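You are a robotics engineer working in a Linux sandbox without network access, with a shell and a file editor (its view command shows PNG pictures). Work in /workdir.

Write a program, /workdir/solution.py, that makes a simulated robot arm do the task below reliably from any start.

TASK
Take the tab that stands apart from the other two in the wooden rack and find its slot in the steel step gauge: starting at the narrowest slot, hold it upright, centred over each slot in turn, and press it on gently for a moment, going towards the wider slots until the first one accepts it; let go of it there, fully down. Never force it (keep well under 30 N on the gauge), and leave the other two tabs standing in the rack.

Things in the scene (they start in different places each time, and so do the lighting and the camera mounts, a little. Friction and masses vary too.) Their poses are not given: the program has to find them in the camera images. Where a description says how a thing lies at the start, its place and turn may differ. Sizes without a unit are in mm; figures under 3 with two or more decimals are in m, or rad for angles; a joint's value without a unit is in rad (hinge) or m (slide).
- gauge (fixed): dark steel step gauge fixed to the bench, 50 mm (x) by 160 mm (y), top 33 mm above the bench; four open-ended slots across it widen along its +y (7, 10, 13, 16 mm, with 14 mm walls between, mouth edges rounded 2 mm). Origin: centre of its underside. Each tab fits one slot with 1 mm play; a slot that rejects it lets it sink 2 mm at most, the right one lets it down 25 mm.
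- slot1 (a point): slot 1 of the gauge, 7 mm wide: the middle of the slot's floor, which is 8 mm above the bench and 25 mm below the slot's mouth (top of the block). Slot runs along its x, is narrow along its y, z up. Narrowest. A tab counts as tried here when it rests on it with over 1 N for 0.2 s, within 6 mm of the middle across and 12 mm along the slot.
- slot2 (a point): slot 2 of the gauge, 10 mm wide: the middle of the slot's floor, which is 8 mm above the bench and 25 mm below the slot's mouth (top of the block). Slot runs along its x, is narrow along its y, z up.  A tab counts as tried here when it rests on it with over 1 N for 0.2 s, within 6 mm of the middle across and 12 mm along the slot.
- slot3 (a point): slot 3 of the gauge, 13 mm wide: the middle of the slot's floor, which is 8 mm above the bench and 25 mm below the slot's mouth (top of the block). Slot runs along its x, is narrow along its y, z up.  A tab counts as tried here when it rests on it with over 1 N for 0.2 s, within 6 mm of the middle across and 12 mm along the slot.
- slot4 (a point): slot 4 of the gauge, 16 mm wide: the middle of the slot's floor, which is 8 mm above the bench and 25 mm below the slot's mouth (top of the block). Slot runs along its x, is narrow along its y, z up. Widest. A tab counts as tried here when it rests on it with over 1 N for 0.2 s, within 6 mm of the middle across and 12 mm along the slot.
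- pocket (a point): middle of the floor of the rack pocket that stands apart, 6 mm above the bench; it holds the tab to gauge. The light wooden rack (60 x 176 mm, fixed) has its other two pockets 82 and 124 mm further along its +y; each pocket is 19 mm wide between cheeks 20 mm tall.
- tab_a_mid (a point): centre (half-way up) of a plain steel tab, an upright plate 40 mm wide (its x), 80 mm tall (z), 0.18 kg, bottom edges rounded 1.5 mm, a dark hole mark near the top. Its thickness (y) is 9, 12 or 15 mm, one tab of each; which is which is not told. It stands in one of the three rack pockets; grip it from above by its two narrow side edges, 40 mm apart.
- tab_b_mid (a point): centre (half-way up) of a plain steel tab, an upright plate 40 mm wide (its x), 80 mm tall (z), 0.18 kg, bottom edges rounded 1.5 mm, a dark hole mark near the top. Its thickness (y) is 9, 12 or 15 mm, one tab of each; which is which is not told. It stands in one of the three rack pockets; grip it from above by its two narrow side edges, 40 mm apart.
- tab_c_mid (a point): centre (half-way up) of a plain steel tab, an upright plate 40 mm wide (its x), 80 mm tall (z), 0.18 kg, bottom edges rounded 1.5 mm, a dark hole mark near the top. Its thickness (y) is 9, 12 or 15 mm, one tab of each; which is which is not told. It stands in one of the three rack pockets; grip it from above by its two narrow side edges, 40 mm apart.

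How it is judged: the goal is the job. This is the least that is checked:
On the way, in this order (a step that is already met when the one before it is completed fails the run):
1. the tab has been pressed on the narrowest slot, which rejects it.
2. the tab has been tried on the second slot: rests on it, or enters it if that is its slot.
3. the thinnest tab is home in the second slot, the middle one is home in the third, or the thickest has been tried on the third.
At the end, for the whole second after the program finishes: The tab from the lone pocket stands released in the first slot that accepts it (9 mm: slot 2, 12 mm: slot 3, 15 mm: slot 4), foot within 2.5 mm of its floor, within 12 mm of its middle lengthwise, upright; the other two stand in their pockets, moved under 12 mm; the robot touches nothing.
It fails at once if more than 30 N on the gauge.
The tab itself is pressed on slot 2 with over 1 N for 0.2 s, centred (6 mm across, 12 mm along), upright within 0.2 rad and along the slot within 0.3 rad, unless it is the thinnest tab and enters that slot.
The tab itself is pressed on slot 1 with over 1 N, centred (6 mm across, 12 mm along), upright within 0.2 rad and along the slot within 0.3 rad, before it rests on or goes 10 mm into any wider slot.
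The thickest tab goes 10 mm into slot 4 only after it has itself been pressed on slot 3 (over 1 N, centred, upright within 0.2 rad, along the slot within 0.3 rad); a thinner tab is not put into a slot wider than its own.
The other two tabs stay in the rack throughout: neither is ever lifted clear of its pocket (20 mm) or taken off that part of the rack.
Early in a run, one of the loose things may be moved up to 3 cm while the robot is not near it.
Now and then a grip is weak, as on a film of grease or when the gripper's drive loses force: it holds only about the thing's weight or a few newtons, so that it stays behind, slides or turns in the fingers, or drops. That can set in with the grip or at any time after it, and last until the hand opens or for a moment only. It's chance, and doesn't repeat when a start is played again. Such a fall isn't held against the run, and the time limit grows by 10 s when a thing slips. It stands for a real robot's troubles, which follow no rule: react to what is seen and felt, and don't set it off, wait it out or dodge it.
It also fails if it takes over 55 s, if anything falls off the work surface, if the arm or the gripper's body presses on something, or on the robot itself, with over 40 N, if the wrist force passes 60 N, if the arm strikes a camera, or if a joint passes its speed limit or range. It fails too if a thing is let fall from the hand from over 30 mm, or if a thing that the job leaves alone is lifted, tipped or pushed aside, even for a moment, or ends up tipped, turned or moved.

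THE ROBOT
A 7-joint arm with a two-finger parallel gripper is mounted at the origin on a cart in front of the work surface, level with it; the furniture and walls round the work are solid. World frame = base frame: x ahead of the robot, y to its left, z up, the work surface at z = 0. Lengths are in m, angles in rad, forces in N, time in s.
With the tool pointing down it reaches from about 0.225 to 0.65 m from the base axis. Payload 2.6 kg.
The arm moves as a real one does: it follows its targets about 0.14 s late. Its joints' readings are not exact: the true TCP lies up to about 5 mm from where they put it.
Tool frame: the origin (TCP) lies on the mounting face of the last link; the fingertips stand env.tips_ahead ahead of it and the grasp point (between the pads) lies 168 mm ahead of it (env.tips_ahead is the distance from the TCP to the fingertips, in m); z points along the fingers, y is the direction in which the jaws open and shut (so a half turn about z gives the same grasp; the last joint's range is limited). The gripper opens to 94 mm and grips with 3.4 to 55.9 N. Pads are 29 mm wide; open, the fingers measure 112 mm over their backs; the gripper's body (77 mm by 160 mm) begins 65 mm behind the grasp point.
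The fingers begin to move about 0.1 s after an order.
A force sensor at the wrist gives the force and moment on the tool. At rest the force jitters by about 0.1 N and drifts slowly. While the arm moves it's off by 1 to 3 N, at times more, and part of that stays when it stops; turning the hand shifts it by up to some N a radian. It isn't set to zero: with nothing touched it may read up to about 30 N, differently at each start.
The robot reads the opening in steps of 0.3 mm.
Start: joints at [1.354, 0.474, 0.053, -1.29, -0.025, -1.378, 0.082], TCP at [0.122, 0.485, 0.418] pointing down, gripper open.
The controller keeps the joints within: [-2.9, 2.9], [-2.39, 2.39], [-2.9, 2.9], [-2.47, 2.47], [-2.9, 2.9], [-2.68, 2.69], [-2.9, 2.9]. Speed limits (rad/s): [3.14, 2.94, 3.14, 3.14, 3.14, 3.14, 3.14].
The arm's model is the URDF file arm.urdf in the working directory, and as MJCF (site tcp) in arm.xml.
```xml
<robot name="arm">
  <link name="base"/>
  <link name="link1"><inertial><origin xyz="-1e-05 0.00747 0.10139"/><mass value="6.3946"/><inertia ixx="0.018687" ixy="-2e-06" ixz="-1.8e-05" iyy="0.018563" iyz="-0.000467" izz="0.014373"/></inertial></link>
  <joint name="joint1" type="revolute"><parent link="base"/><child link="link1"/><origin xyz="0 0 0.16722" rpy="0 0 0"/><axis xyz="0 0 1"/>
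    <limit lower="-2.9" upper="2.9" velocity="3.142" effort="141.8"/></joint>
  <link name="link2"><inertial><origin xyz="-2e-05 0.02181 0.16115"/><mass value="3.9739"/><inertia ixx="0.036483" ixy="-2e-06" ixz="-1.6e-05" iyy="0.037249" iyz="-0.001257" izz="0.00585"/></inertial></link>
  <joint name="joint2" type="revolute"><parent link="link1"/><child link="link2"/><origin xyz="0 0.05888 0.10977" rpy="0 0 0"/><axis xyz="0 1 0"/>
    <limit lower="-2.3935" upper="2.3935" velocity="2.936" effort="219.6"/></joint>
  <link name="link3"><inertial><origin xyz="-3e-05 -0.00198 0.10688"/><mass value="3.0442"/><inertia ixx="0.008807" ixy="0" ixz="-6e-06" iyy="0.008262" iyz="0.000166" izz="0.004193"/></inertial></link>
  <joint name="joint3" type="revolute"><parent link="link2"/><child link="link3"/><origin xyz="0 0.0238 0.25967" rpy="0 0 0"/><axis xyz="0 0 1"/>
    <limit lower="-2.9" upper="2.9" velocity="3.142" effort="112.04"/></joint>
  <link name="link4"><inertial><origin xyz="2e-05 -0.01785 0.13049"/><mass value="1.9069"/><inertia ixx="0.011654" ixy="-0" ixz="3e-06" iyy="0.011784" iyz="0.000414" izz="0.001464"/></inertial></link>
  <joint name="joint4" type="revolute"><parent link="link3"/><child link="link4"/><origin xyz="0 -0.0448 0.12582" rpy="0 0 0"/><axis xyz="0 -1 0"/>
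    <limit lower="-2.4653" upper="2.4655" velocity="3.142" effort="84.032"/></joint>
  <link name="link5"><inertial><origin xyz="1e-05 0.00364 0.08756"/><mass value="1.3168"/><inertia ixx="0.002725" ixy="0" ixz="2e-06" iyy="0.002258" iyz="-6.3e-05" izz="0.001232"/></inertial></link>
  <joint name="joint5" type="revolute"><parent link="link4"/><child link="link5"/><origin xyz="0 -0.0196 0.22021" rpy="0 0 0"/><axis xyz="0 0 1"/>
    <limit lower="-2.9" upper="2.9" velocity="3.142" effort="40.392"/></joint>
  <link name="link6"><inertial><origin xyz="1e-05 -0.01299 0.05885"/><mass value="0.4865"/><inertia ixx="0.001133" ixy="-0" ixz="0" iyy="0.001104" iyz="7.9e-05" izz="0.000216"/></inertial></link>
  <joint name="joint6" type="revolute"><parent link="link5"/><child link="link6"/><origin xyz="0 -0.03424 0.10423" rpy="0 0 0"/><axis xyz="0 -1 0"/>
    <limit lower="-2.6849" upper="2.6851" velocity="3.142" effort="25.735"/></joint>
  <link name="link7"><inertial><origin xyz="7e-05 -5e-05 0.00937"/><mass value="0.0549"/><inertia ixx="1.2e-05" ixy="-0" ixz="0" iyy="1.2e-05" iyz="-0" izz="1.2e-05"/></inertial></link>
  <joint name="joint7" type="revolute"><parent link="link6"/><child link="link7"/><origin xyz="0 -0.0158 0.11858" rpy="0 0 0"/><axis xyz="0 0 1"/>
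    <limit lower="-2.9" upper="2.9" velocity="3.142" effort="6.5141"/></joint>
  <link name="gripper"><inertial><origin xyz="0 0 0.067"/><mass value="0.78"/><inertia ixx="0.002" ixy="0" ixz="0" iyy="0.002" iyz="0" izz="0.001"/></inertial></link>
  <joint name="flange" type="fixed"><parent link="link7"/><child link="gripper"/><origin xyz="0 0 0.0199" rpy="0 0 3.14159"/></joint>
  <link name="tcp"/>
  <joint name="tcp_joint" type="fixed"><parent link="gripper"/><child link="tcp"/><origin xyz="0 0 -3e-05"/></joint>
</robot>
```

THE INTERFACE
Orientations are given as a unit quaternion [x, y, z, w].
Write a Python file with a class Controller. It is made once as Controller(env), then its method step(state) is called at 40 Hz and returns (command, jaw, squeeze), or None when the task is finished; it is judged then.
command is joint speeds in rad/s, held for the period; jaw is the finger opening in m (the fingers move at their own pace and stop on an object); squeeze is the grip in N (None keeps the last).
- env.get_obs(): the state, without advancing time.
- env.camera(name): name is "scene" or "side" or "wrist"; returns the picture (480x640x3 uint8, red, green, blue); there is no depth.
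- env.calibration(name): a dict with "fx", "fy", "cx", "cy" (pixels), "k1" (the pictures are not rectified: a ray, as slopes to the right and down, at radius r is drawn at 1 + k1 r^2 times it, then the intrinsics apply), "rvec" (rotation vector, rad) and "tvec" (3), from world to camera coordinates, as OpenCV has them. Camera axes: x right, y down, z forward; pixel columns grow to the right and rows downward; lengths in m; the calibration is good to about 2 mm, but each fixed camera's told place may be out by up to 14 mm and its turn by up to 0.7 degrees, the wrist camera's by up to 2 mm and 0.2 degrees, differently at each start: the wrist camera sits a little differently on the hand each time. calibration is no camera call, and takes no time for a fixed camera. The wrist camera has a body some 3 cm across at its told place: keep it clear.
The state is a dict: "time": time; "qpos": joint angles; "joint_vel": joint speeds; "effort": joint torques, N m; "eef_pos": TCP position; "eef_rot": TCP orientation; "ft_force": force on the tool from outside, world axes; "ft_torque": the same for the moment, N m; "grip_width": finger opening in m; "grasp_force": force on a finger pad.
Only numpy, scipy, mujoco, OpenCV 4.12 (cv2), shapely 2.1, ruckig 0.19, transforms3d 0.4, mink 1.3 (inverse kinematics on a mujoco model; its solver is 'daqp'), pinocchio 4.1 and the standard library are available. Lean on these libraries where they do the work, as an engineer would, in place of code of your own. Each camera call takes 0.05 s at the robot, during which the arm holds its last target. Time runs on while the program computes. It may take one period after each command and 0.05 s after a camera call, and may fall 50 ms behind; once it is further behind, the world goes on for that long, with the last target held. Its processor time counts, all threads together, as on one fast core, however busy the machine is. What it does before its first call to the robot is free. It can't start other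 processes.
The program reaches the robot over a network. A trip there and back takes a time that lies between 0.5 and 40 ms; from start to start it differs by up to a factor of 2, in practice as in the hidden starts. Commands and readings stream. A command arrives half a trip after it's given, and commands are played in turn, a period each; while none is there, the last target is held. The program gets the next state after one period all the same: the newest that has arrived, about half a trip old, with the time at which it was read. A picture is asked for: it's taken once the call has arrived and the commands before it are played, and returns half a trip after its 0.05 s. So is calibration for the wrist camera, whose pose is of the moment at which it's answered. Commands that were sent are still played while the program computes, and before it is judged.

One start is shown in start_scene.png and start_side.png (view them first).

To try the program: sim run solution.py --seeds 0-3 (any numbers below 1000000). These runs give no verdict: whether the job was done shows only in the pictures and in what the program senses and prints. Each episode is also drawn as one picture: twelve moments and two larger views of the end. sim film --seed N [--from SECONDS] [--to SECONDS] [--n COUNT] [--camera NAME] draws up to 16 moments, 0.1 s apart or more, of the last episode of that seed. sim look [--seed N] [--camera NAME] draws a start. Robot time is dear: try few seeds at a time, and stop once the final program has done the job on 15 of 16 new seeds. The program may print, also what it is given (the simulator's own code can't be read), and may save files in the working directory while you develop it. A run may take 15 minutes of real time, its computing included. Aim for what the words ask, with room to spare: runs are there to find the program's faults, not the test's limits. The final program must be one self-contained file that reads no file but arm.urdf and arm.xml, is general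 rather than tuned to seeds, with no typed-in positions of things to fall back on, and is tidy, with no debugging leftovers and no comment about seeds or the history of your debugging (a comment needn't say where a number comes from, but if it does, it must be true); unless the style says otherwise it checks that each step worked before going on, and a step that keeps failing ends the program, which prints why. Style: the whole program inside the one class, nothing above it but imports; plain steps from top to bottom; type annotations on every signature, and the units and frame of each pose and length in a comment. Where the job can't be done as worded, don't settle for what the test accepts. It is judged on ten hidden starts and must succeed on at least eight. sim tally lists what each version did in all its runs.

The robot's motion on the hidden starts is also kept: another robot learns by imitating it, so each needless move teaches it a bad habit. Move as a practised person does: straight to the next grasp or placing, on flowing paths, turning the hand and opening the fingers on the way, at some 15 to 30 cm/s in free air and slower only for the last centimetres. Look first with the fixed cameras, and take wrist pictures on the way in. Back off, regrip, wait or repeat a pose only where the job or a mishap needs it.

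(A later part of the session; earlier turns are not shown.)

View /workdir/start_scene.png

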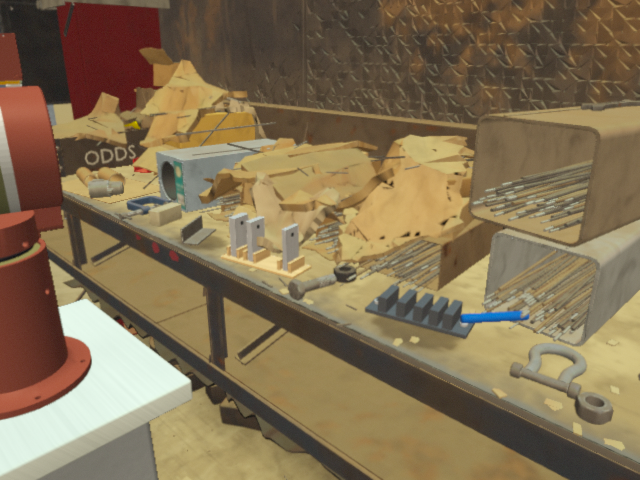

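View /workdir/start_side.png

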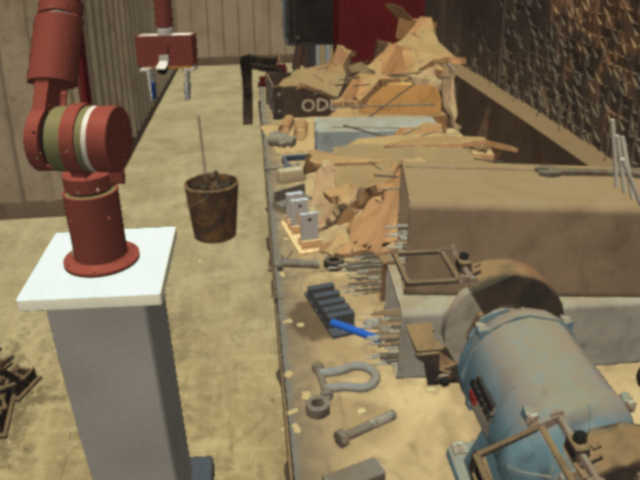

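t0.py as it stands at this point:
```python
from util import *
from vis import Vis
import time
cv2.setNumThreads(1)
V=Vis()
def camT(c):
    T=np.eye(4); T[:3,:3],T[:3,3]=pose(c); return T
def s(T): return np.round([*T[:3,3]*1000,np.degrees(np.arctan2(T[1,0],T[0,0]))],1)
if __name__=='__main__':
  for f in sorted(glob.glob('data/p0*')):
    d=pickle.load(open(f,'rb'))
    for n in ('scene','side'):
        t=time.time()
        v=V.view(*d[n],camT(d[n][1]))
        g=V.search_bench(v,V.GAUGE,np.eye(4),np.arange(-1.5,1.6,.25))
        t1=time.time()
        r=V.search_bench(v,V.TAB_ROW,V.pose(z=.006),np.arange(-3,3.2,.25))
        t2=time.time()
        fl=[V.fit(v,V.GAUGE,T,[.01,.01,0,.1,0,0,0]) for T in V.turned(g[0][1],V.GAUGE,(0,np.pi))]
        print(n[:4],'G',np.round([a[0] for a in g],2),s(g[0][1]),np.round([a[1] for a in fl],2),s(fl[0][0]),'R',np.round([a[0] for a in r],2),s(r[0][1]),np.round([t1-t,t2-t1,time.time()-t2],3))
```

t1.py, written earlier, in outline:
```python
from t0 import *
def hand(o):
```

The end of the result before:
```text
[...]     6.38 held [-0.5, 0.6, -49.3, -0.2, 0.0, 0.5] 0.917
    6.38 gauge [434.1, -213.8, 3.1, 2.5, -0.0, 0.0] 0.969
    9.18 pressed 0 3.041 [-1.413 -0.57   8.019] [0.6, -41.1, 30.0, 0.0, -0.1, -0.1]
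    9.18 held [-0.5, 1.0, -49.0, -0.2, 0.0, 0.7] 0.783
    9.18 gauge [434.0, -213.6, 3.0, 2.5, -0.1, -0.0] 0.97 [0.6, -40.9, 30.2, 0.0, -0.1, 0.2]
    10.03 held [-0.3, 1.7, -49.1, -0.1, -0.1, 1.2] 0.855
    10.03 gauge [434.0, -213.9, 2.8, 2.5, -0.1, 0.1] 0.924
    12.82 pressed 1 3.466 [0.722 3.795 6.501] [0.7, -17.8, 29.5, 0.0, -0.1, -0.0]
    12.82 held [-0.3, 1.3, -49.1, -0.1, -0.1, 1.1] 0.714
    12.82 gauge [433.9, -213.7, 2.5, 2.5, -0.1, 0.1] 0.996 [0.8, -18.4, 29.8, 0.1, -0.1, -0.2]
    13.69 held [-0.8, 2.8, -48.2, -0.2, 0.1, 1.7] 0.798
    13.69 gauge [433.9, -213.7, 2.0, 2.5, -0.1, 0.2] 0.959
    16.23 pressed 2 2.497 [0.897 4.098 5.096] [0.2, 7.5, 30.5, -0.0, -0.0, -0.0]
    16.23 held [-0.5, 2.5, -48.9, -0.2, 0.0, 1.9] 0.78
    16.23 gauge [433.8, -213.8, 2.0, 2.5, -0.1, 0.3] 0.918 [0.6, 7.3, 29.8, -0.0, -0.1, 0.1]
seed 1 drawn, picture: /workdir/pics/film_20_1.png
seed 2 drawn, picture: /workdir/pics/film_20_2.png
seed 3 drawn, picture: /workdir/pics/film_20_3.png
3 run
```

```bash
cd /workdir; cat > pl.py <<'E'
import pickle,glob,sys,numpy as np,cv2
def plot(series,t,w=1800,h=200):
    im=np.full((h,w,3),255,'u1'); A=np.array([s for s in series]); lo,hi=np.nanmin(A),np.nanmax(A)
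    X=(t-t[0])/(t[-1]-t[0])*(w-1)
    for k in range(int(t[0])+1,int(t[-1])+1):
        x=int((k-t[0])/(t[-1]-t[0])*w); cv2.line(im,(x,0),(x,h),(225,225,225)); cv2.putText(im,str(k),(x,h-3),0,.4,(0,0,0))
    y0=int(h-1-(0-lo)/(hi-lo)*(h-1)); cv2.line(im,(0,y0),(w,y0),(200,200,200))
    for s,c in zip(A,[(0,0,255),(0,150,0),(255,0,0),(0,0,0)]):
        cv2.polylines(im,[np.c_[X,h-1-(s-lo)/(hi-lo)*(h-1)].astype('i4')],False,c,1,cv2.LINE_AA)
    cv2.putText(im,'%.1f..%.1f'%(lo,hi),(5,15),0,.5,(0,0,0)); im[-1]=0; return im
if __name__=='__main__':
  ims=[];rows=[]
  for f in sorted(glob.glob('data/r_*'))[-3:]:
    log,pics=pickle.load(open(f,'rb'))[:2]
    L=[l for l in log if l[0]['time']>6.3]
    t=np.array([l[0]['time'] for l in L]); F=np.array([l[0]['ft_force'] for l in L]); c=np.array([l[1] for l in L]); m=np.array([l[2] for l in L])
    ims+=[plot((F-F[0]).T,t),plot([c[:,2]*1e3,m[:,2]*1e3],t),plot(np.clip((m-c)[:,:3].T*1e3,-3,3),t,h=150)]
    rows.append(np.hstack([cv2.resize(pics[i]['im'][60:400,230:410],None,fx=1.75,fy=1.75,interpolation=cv2.INTER_CUBIC) for i in (2,3,4,6,-2,-1)]))
  cv2.imwrite('a.png',np.vstack(ims)); cv2.imwrite('b.png',np.vstack(rows)[...,::-1])
E
python3 pl.py
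```

View /workdir/a.png

View /workdir/b.png

View /workdir/pics/film_20_1.png

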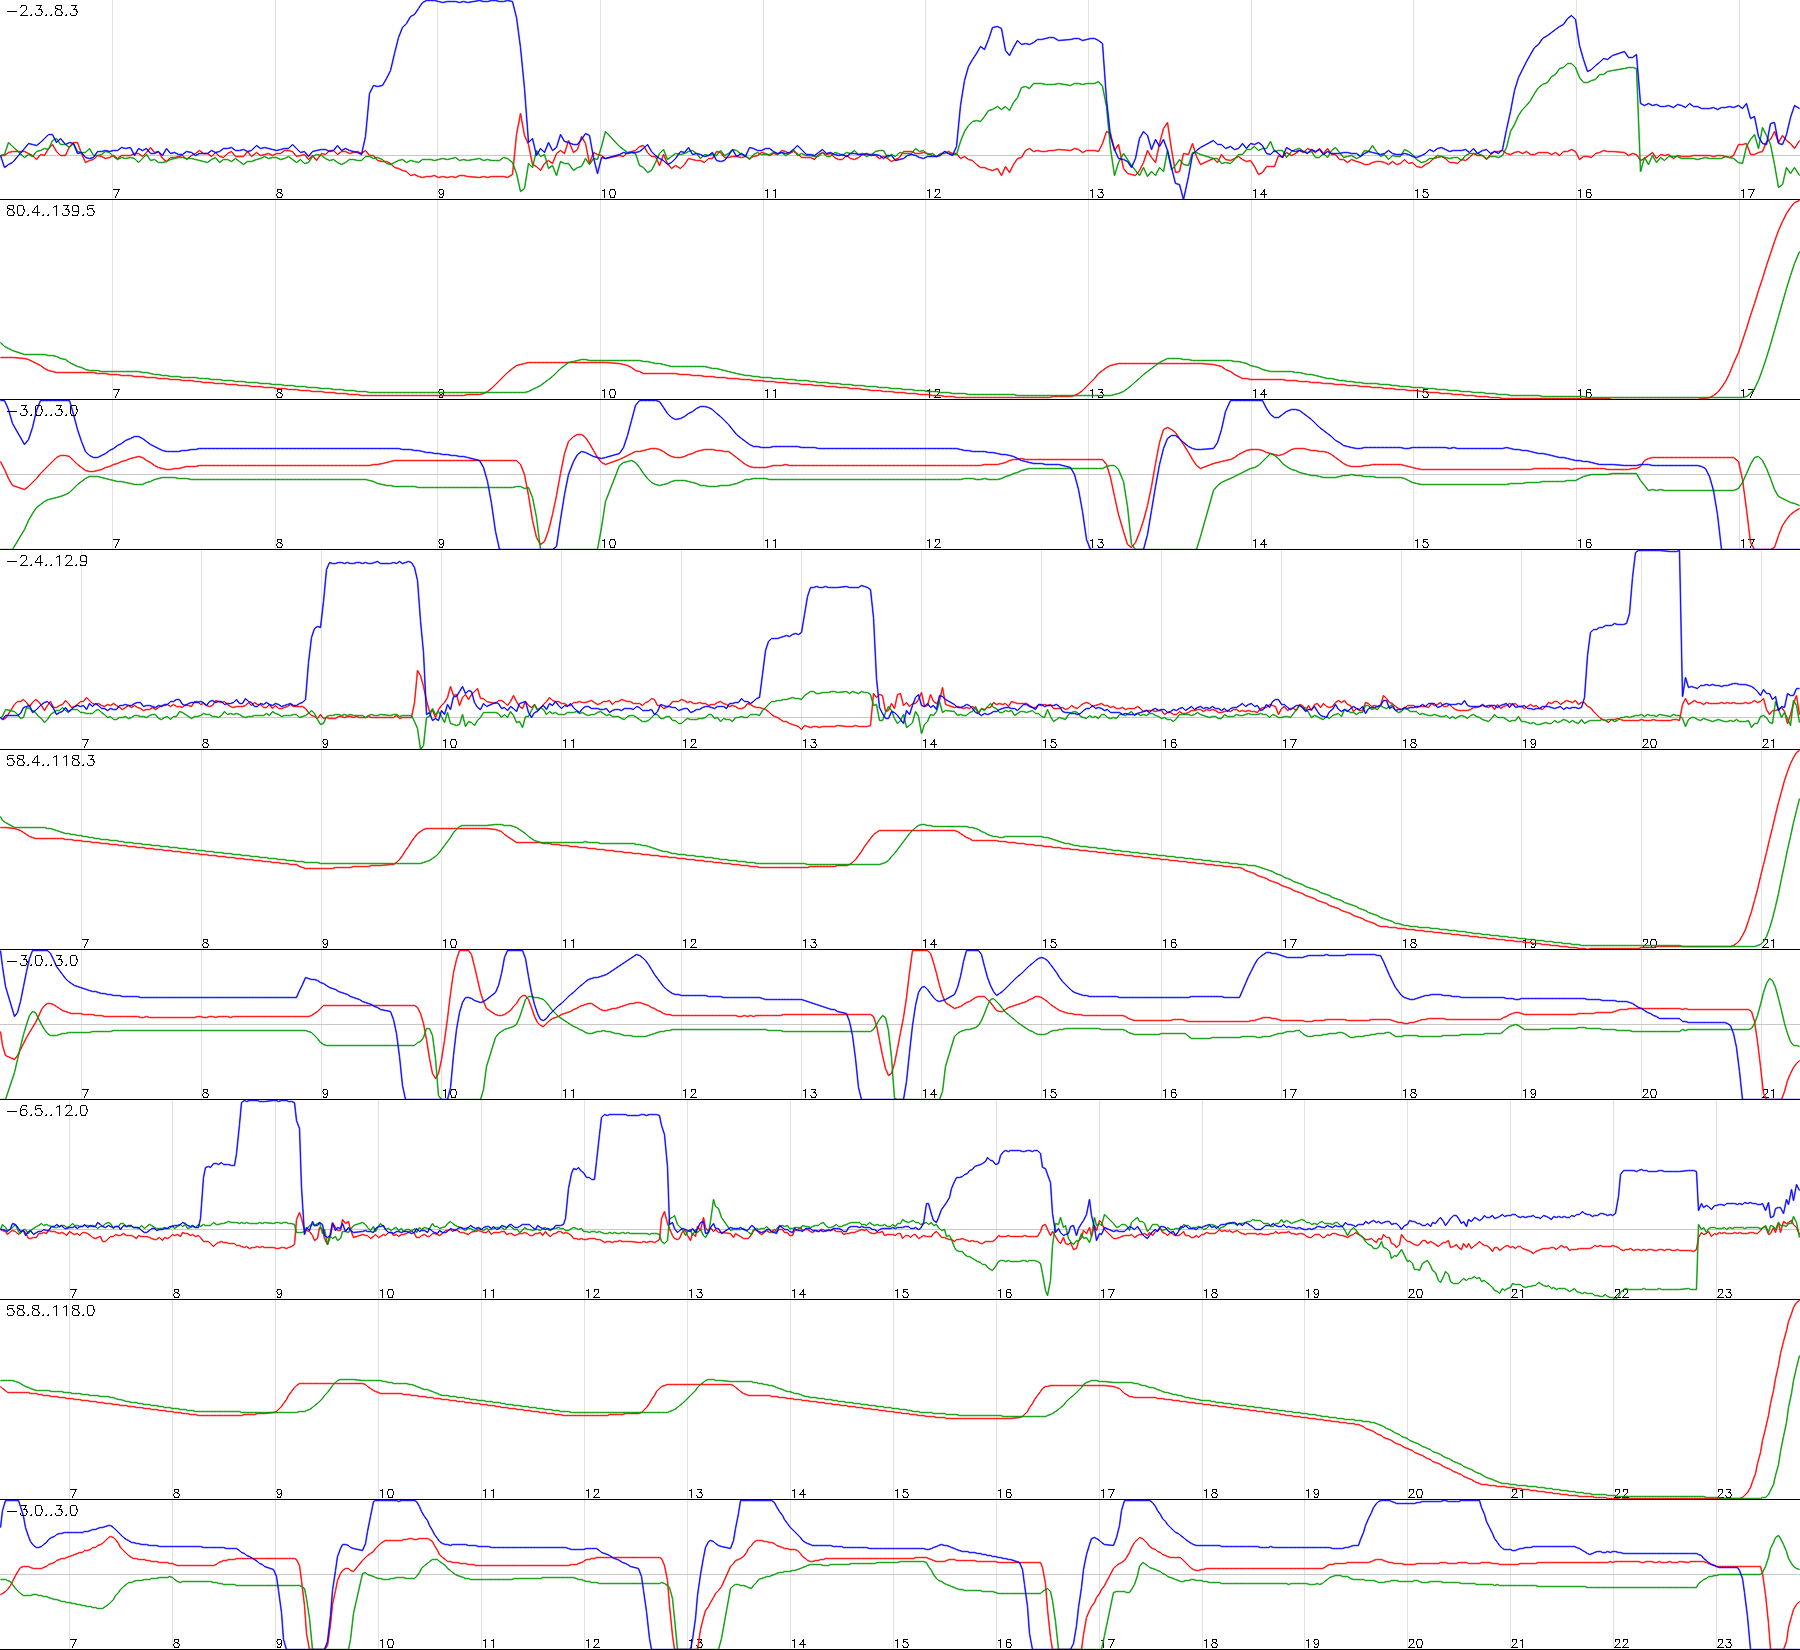

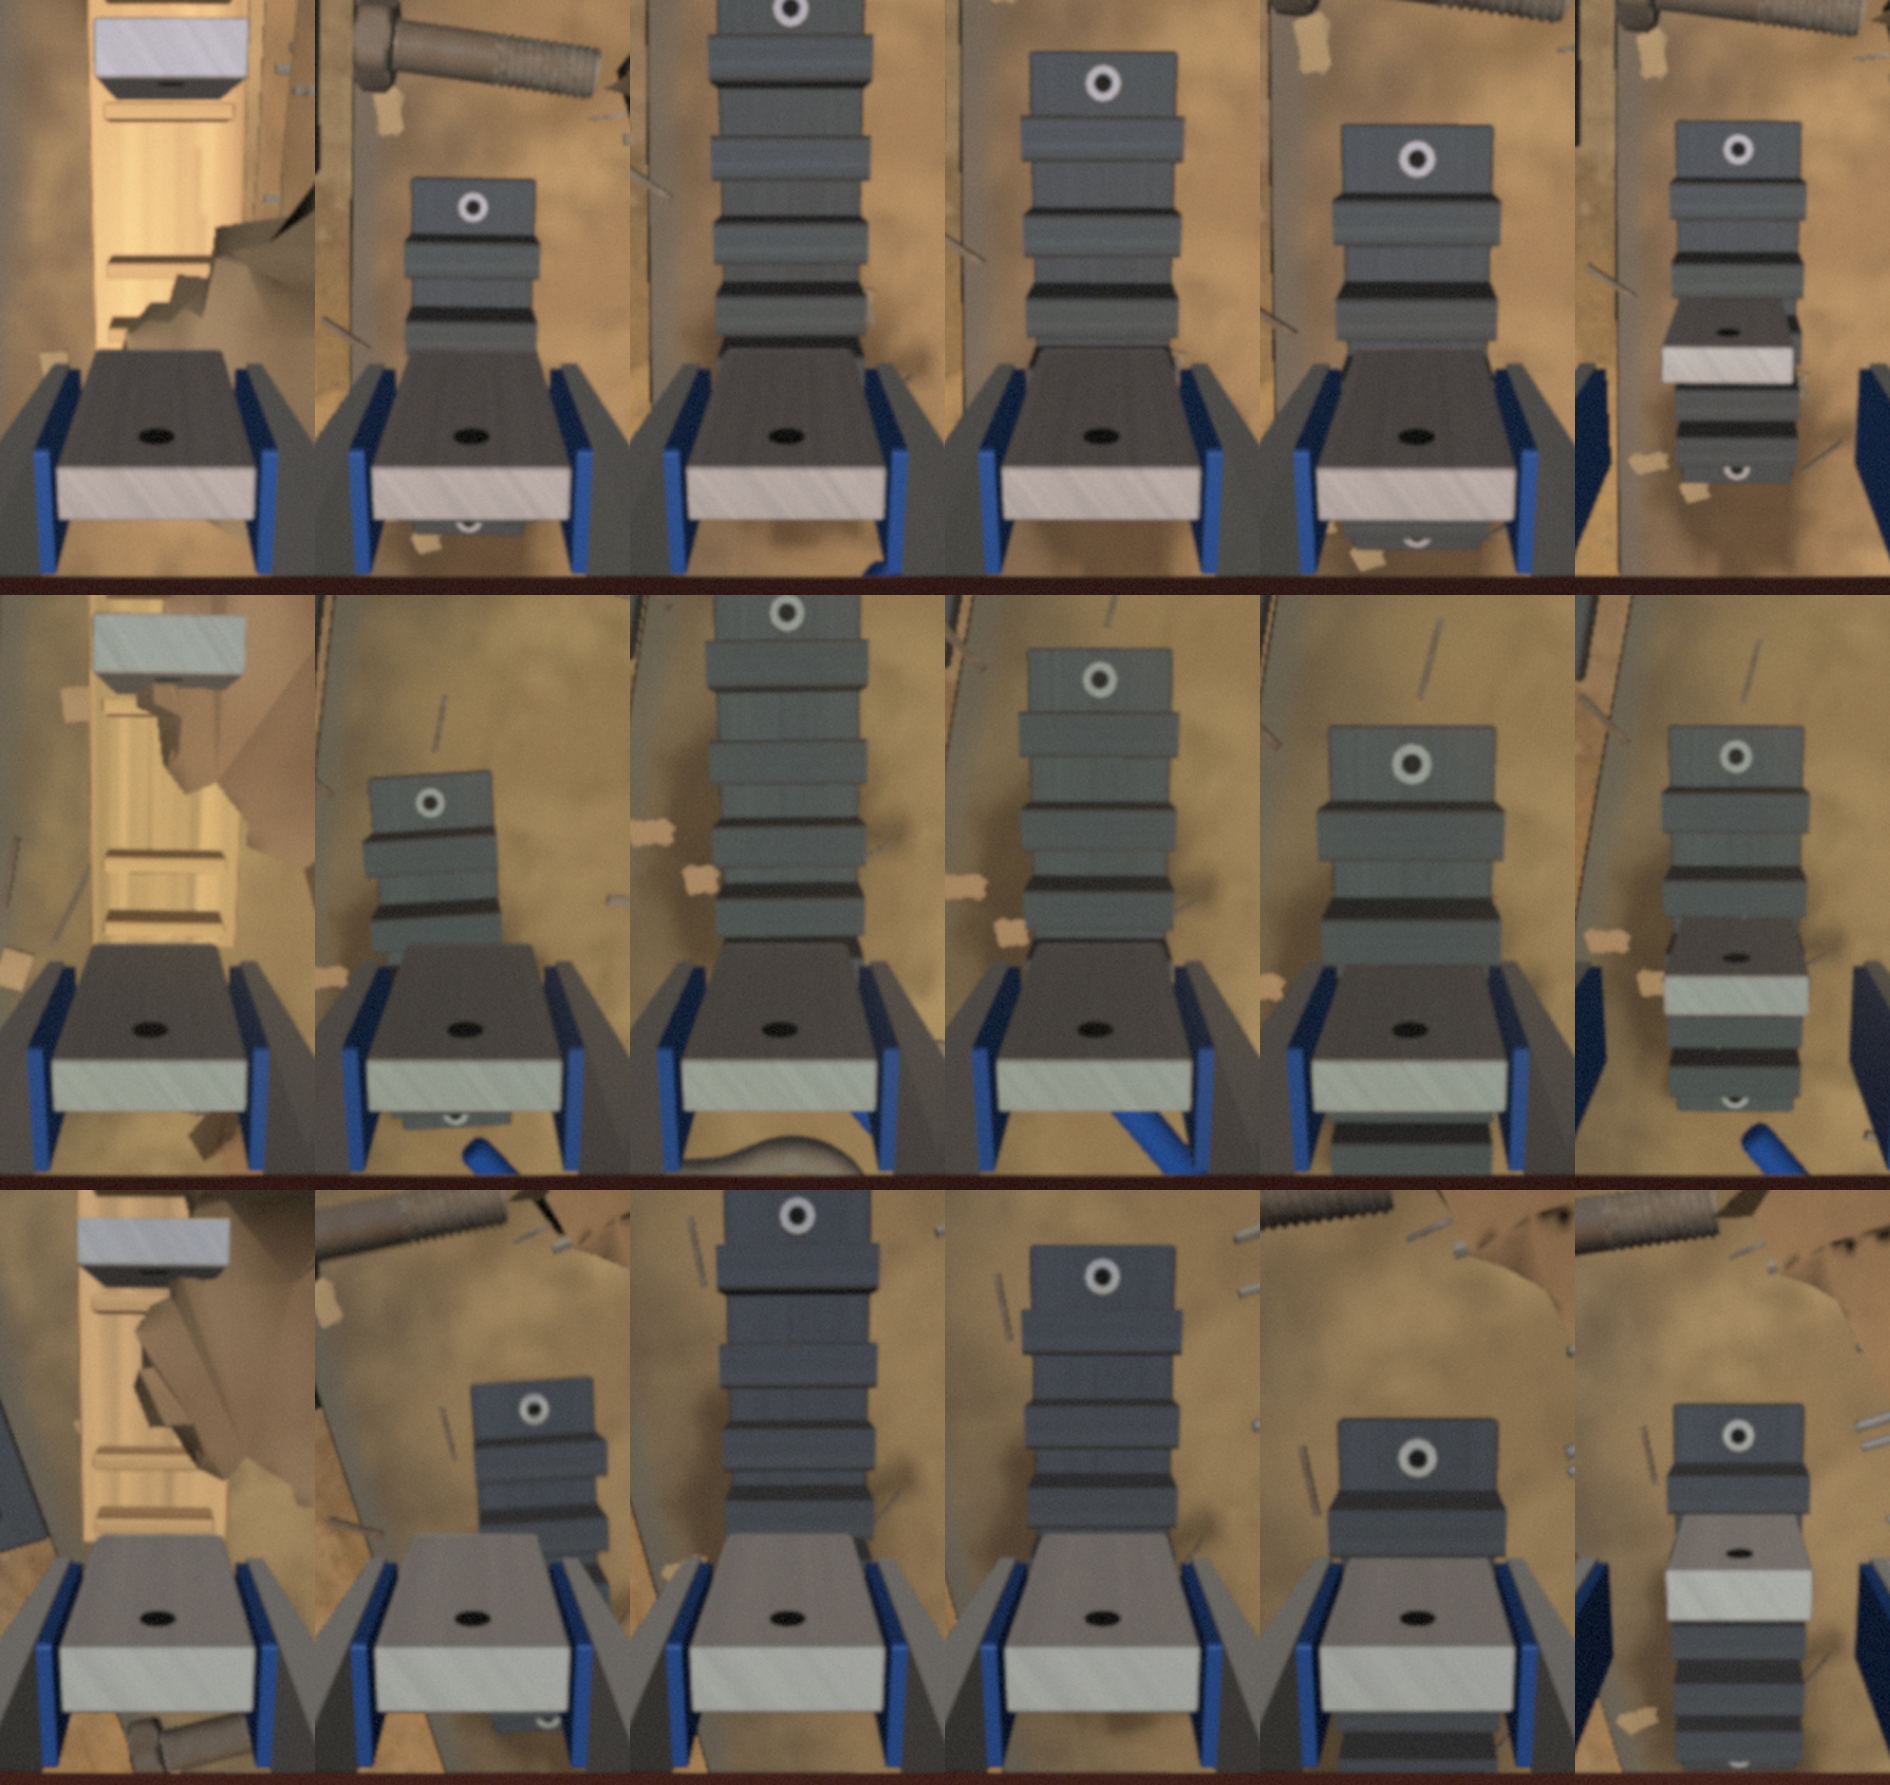

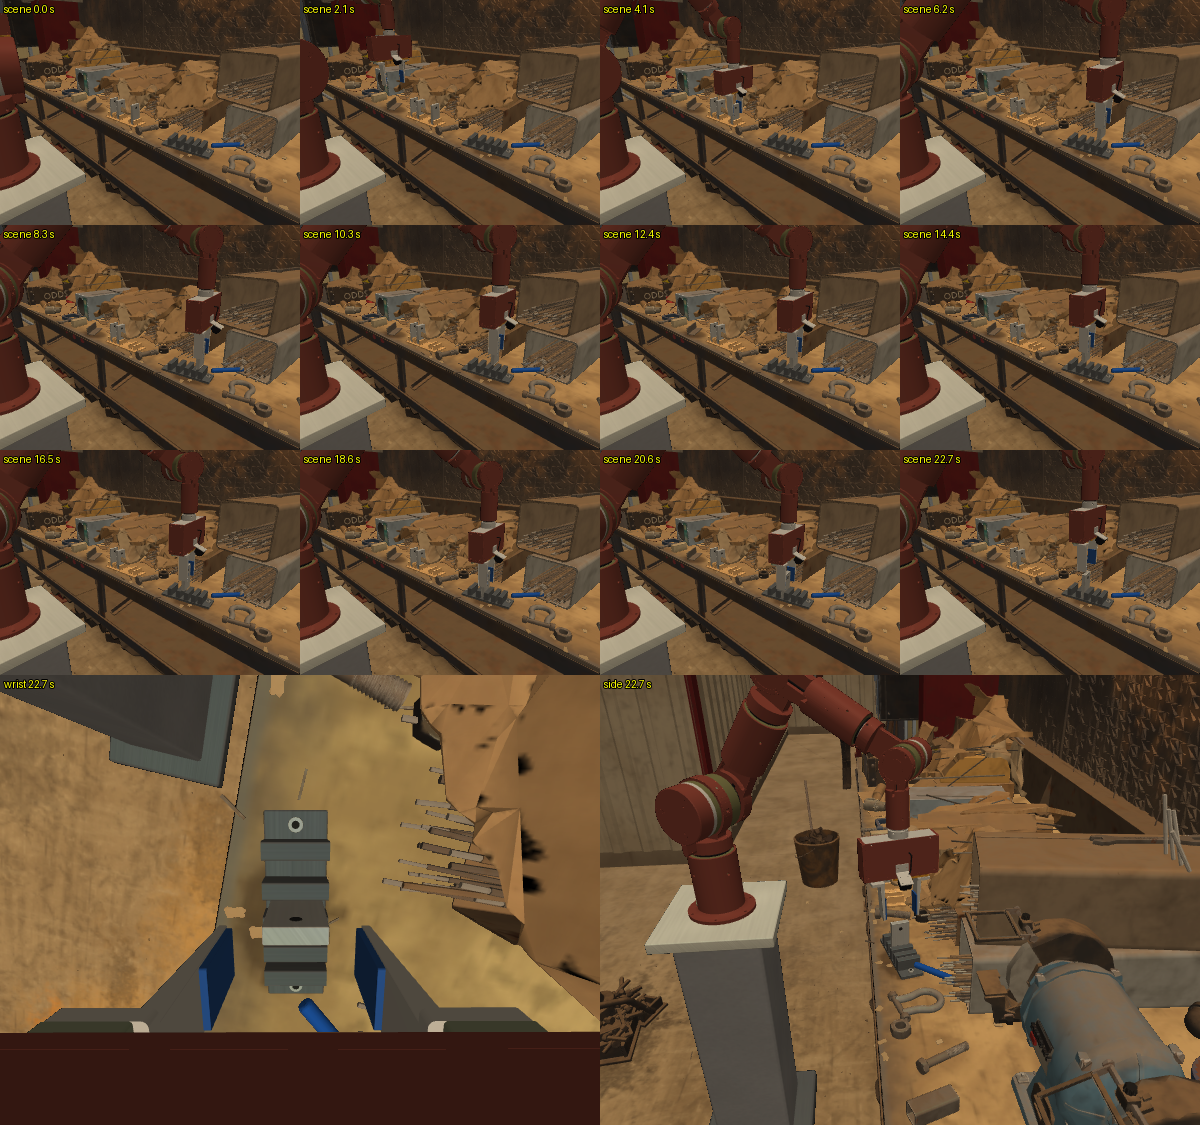

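```bash
cd /workdir; cat > t2.py <<'E'
from t0 import *
from t1 import hand
def ov(V,im,c,k=8,w=130,h=130):
    px,n,off,tr,good=V.dbg
    b=cv2.resize(cv2.convertScaleAbs(im,alpha=1.3),None,fx=k,fy=k,interpolation=cv2.INTER_CUBIC)
    for p,nn,o,g in zip(px,n,off,good):
        cv2.circle(b,tuple(np.round((p+.5)*k-.5).astype(int)),1,(0,255,0) if g else (255,0,0),-1)
        cv2.circle(b,tuple(np.round((p+o*nn+.5)*k-.5).astype(int)),1,(255,255,0),-1)
    c=(px.min(0)+px.max(0))/2*k
    return cv2.getRectSubPix(b,(w*k,h*k),(float(c[0]),float(c[1])))
if __name__=='__main__':
  ims=[]
  for f,t in zip(sorted(glob.glob('data/r_*')),(.012,.012,.015)):
    log,pics,cal,mount=pickle.load(open(f,'rb'))
    p=pics[2]; v=V.view(p['im'],cal,mount,[(V.hand_boxes(.04),np.eye(4))])
    T,q,k=V.fit(v,V.tab_boxes(t),V.pose(z=-.052),[.002,.003,.01,.01,.005,.05,.1],(5,3,2,2))
    print(s(T),q,k*t); ims.append(ov(V,p['im'],0,7,125,120))
    p=pics[1]; v=V.view(p['im'],cal,mount)
    ims.append(cv2.resize(p['im'][240:360,255:380],None,fx=7,fy=7,interpolation=cv2.INTER_CUBIC))
    for p in pics[4:5]:
        row=p['im'][342].astype(float).sum(1); print(row[250:275].astype(int),row[365:392].astype(int))
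  cv2.imwrite('a.png',np.vstack([np.hstack(ims[0:2]),np.hstack(ims[4:6])])[...,::-1])
E
python3 t2.py
```

View /workdir/a.png

```text
[ -0.4   0.1 -49.   -0.1] 0.9696969696969697 0.011752989188515606
[237 250 275 261 264 265 270 267 233 182 127 144 263 408 470 488 486 498
 487 495 494 497 498 497 506] [520 506 509 505 512 500 501 501 487 437 331 219 153 174 237 249 269 269
 269 271 262 262 247 243 222 227 225]
[ -1.8  -0.2 -51.5   0. ] 0.9696969696969697 0.011793485947338088
[244 241 233 236 226 183 116 117 124 233 348 430 447 456 458 454 458 454
 454 448 446 440 444 454 452] [455 453 452 445 406 304 207 147 159 199 225 243 257 242 243 249 257 246
 222 199 202 196 195 202 201 203 204]
[ -0.1  -0.4 -52.   -0.1] 0.9603960396039604 0.014807430115887886
[168 191 220 222 229 230 234 222 234 214 161 104  70 111 251 386 440 471
 456 462 469 470 477 475 468] [485 476 481 478 477 476 474 461 416 331 213 110  99 178 211 230 227 234
 234 234 231 226 214 188 167 172 164]
```

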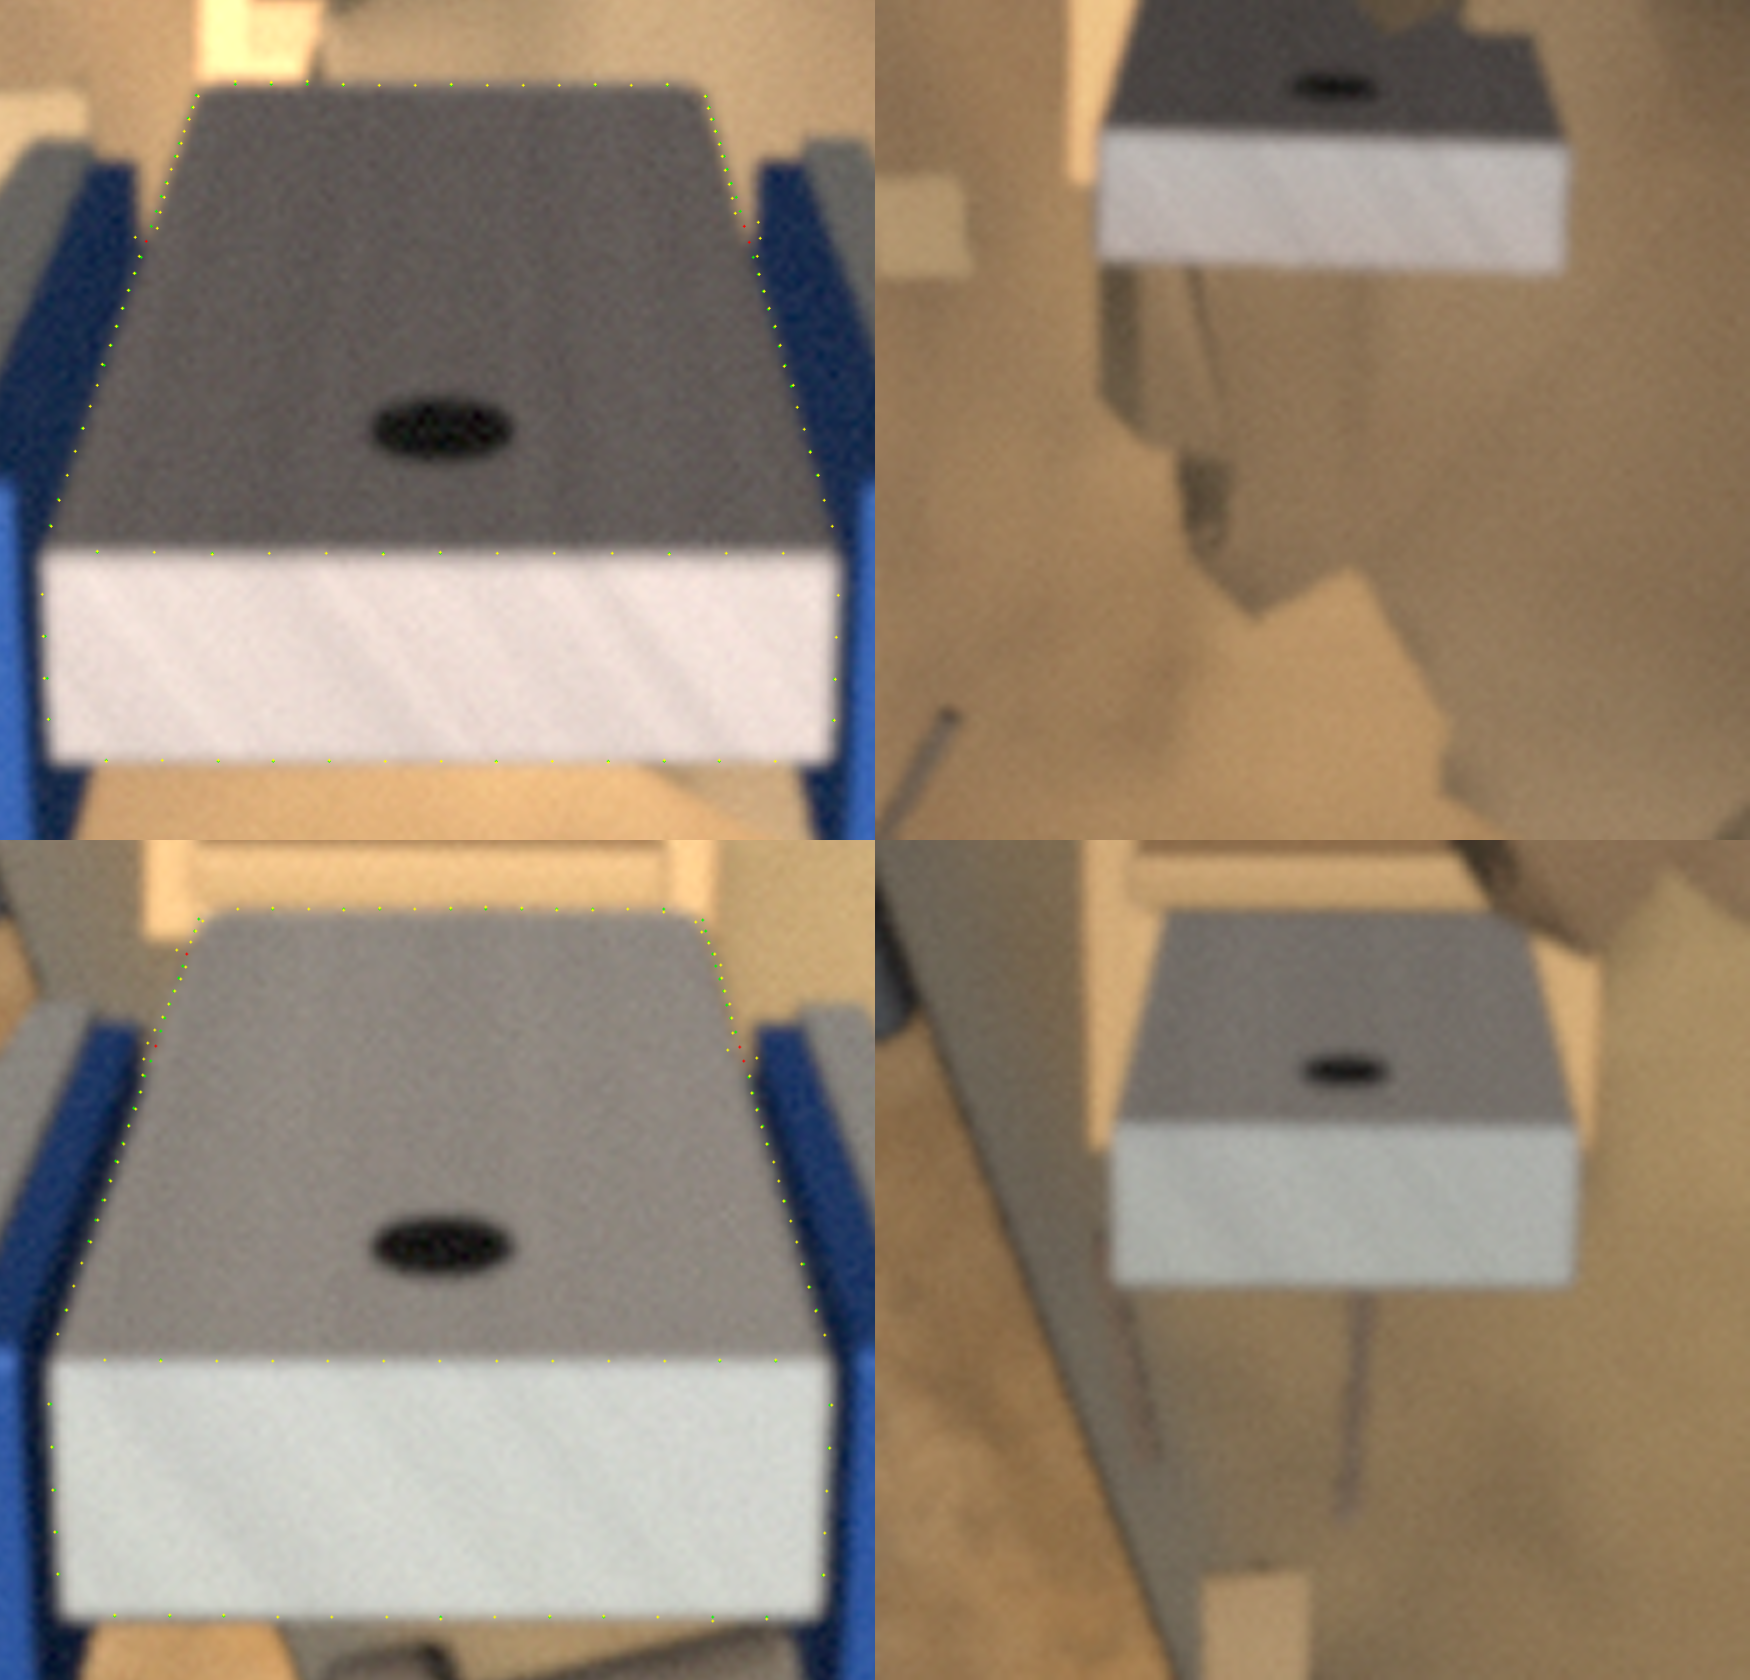

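```bash
cd /workdir; cat > t3.py <<'E'
from t0 import *
base=Vis.edges
def mk(mode):
    def edges(self,boxes,step):
        P,D=base(self,boxes,step)
        if len(boxes)>1:
            m=(D[:,0]>0)&(P[:,2]>.032)
            if mode=='drop': return P[~m],D[~m]
            if mode!='none':
                c=np.array([-.051,-.03,-.006,.021,.051]); k=np.abs(P[m,1][:,None]-c).argmin(1)
                P[m,1]-=np.sign(P[m,1]-c[k])*mode[0]; P[m,2]-=mode[1]
        return P,D
    return edges
G0={0:(434,-213.8,2.5),1:(445.3,-272.8,13),2:(452,-240.4,-11.7)}
for mode in ('none','drop',(.0006,.0006)):
  Vis.edges=mk(mode); print(mode)
  for j,(f,t) in enumerate(zip(sorted(glob.glob('data/r_*')),(.012,.012,.015))):
    log,pics,cal,mount=pickle.load(open(f,'rb'))
    p=pics[2]; v=V.view(p['im'],cal,mount,[(V.hand_boxes(.04),np.eye(4))])
    grip,q,k=V.fit(v,V.tab_boxes(t),V.pose(z=-.052),[.005,.01,.02,.01,.005,.05,.1],(5,3,2,2))
    print(' grip',(V_:=np.round(np.r_[grip[:3,3]*1e3,np.degrees(R.from_matrix(grip[:3,:3]).as_euler('ZYX'))],1)))
    for p in pics[4:-1]:
        if not p['tag'].startswith('press'): continue
        H=p['H']; v=V.view(p['im'],cal,H@mount,[(V.hand_boxes(.04),H),(V.tab_boxes(t+.002),H@grip)])
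        g=G0[j]; G,q,_=V.fit(v,V.GAUGE,V.pose(g[0]/1e3,g[1]/1e3,.001,np.radians(g[2])),[.01,.01,.01,.1,.002,.002,0],(4,2,2,2))
        i=int(p['tag'][-1]); rel=(np.linalg.inv(G)@H@grip)[:3,3]*1e3
        print('  ',p['tag'],s(G),'dy %.2f'%(rel[1]-(-40.5,-18,7.5,36)[i]),'z %.2f'%(rel[2]-33),round(q,2))
E
python3 t3.py
```

```text
none
 grip [ -0.5   0.1 -49.   -0.1  -0.    0. ]
   press0 [ 434.  -213.6    3.     2.5] dy -1.28 z -2.68 0.97
   press1 [ 433.9 -213.7    2.6    2.5] dy -1.64 z -3.15 1.0
   press2 [ 433.8 -213.9    1.8    2.5] dy -2.65 z -3.03 0.9
 grip [ -1.8  -0.2 -51.5  -0.   -0.1   0.4]
   press0 [ 445.2 -272.7    3.    13. ] dy -1.15 z -3.31 0.92
   press1 [ 445.2 -272.8    2.7   13.1] dy -2.47 z -3.17 0.87
   press2 [ 445.1 -273.1    1.7   13. ] dy -1.02 z -26.76 0.87
 grip [ -0.2  -0.4 -52.   -0.1  -0.1   0.3]
   press0 [ 452.  -240.4    1.3  -11.7] dy -0.19 z -1.66 0.8
   press1 [ 451.9 -240.5    1.1  -11.7] dy -0.06 z -1.57 0.93
   press2 [ 451.8 -240.5    0.7  -11.7] dy -0.41 z -2.27 0.91
   press3 [ 451.5 -240.8    0.   -11.7] dy 0.06 z -25.36 0.86
drop
 grip [ -0.5   0.1 -49.   -0.1  -0.    0. ]
   press0 [ 434.  -213.7    2.7    2.5] dy -1.22 z -2.38 1.0
   press1 [ 433.9 -213.7    2.6    2.5] dy -1.65 z -3.16 1.0
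   press2 [ 433.8 -213.8    1.9    2.5] dy -2.77 z -3.07 0.97
 grip [ -1.8  -0.2 -51.5  -0.   -0.1   0.4]
   press0 [ 445.3 -272.8    2.5   13. ] dy -1.14 z -2.75 0.96
   press1 [ 445.2 -272.8    2.5   13.1] dy -2.50 z -3.00 0.97
   press2 [ 445.1 -273.     2.3   13. ] dy -1.14 z -27.39 0.95
 grip [ -0.2  -0.4 -52.   -0.1  -0.1   0.3]
   press0 [ 452.  -240.4    1.2  -11.7] dy -0.20 z -1.60 0.9
   press1 [ 451.9 -240.4    1.3  -11.7] dy -0.09 z -1.77 1.0
   press2 [ 451.8 -240.5    0.7  -11.7] dy -0.43 z -2.23 0.95
   press3 [ 451.5 -240.7    0.8  -11.7] dy -0.02 z -26.11 0.81
(0.0006, 0.0006)
 grip [ -0.5   0.1 -49.   -0.1  -0.    0. ]
   press0 [ 434.  -213.7    2.7    2.5] dy -1.22 z -2.38 1.0
   press1 [ 433.9 -213.7    2.6    2.5] dy -1.65 z -3.16 1.0
   press2 [ 433.8 -213.8    1.9    2.5] dy -2.77 z -3.07 0.97
 grip [ -1.8  -0.2 -51.5  -0.   -0.1   0.4]
   press0 [ 445.3 -272.8    2.5   13. ] dy -1.14 z -2.75 0.96
   press1 [ 445.2 -272.8    2.5   13.1] dy -2.50 z -3.00 0.97
   press2 [ 445.1 -273.     2.3   13. ] dy -1.14 z -27.39 0.95
 grip [ -0.2  -0.4 -52.   -0.1  -0.1   0.3]
   press0 [ 452.  -240.4    1.2  -11.7] dy -0.20 z -1.60 0.9
   press1 [ 451.9 -240.4    1.3  -11.7] dy -0.09 z -1.77 1.0
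   press2 [ 451.8 -240.5    0.7  -11.7] dy -0.43 z -2.23 0.95
   press3 [ 451.5 -240.7    0.8  -11.7] dy -0.02 z -26.11 0.81
```

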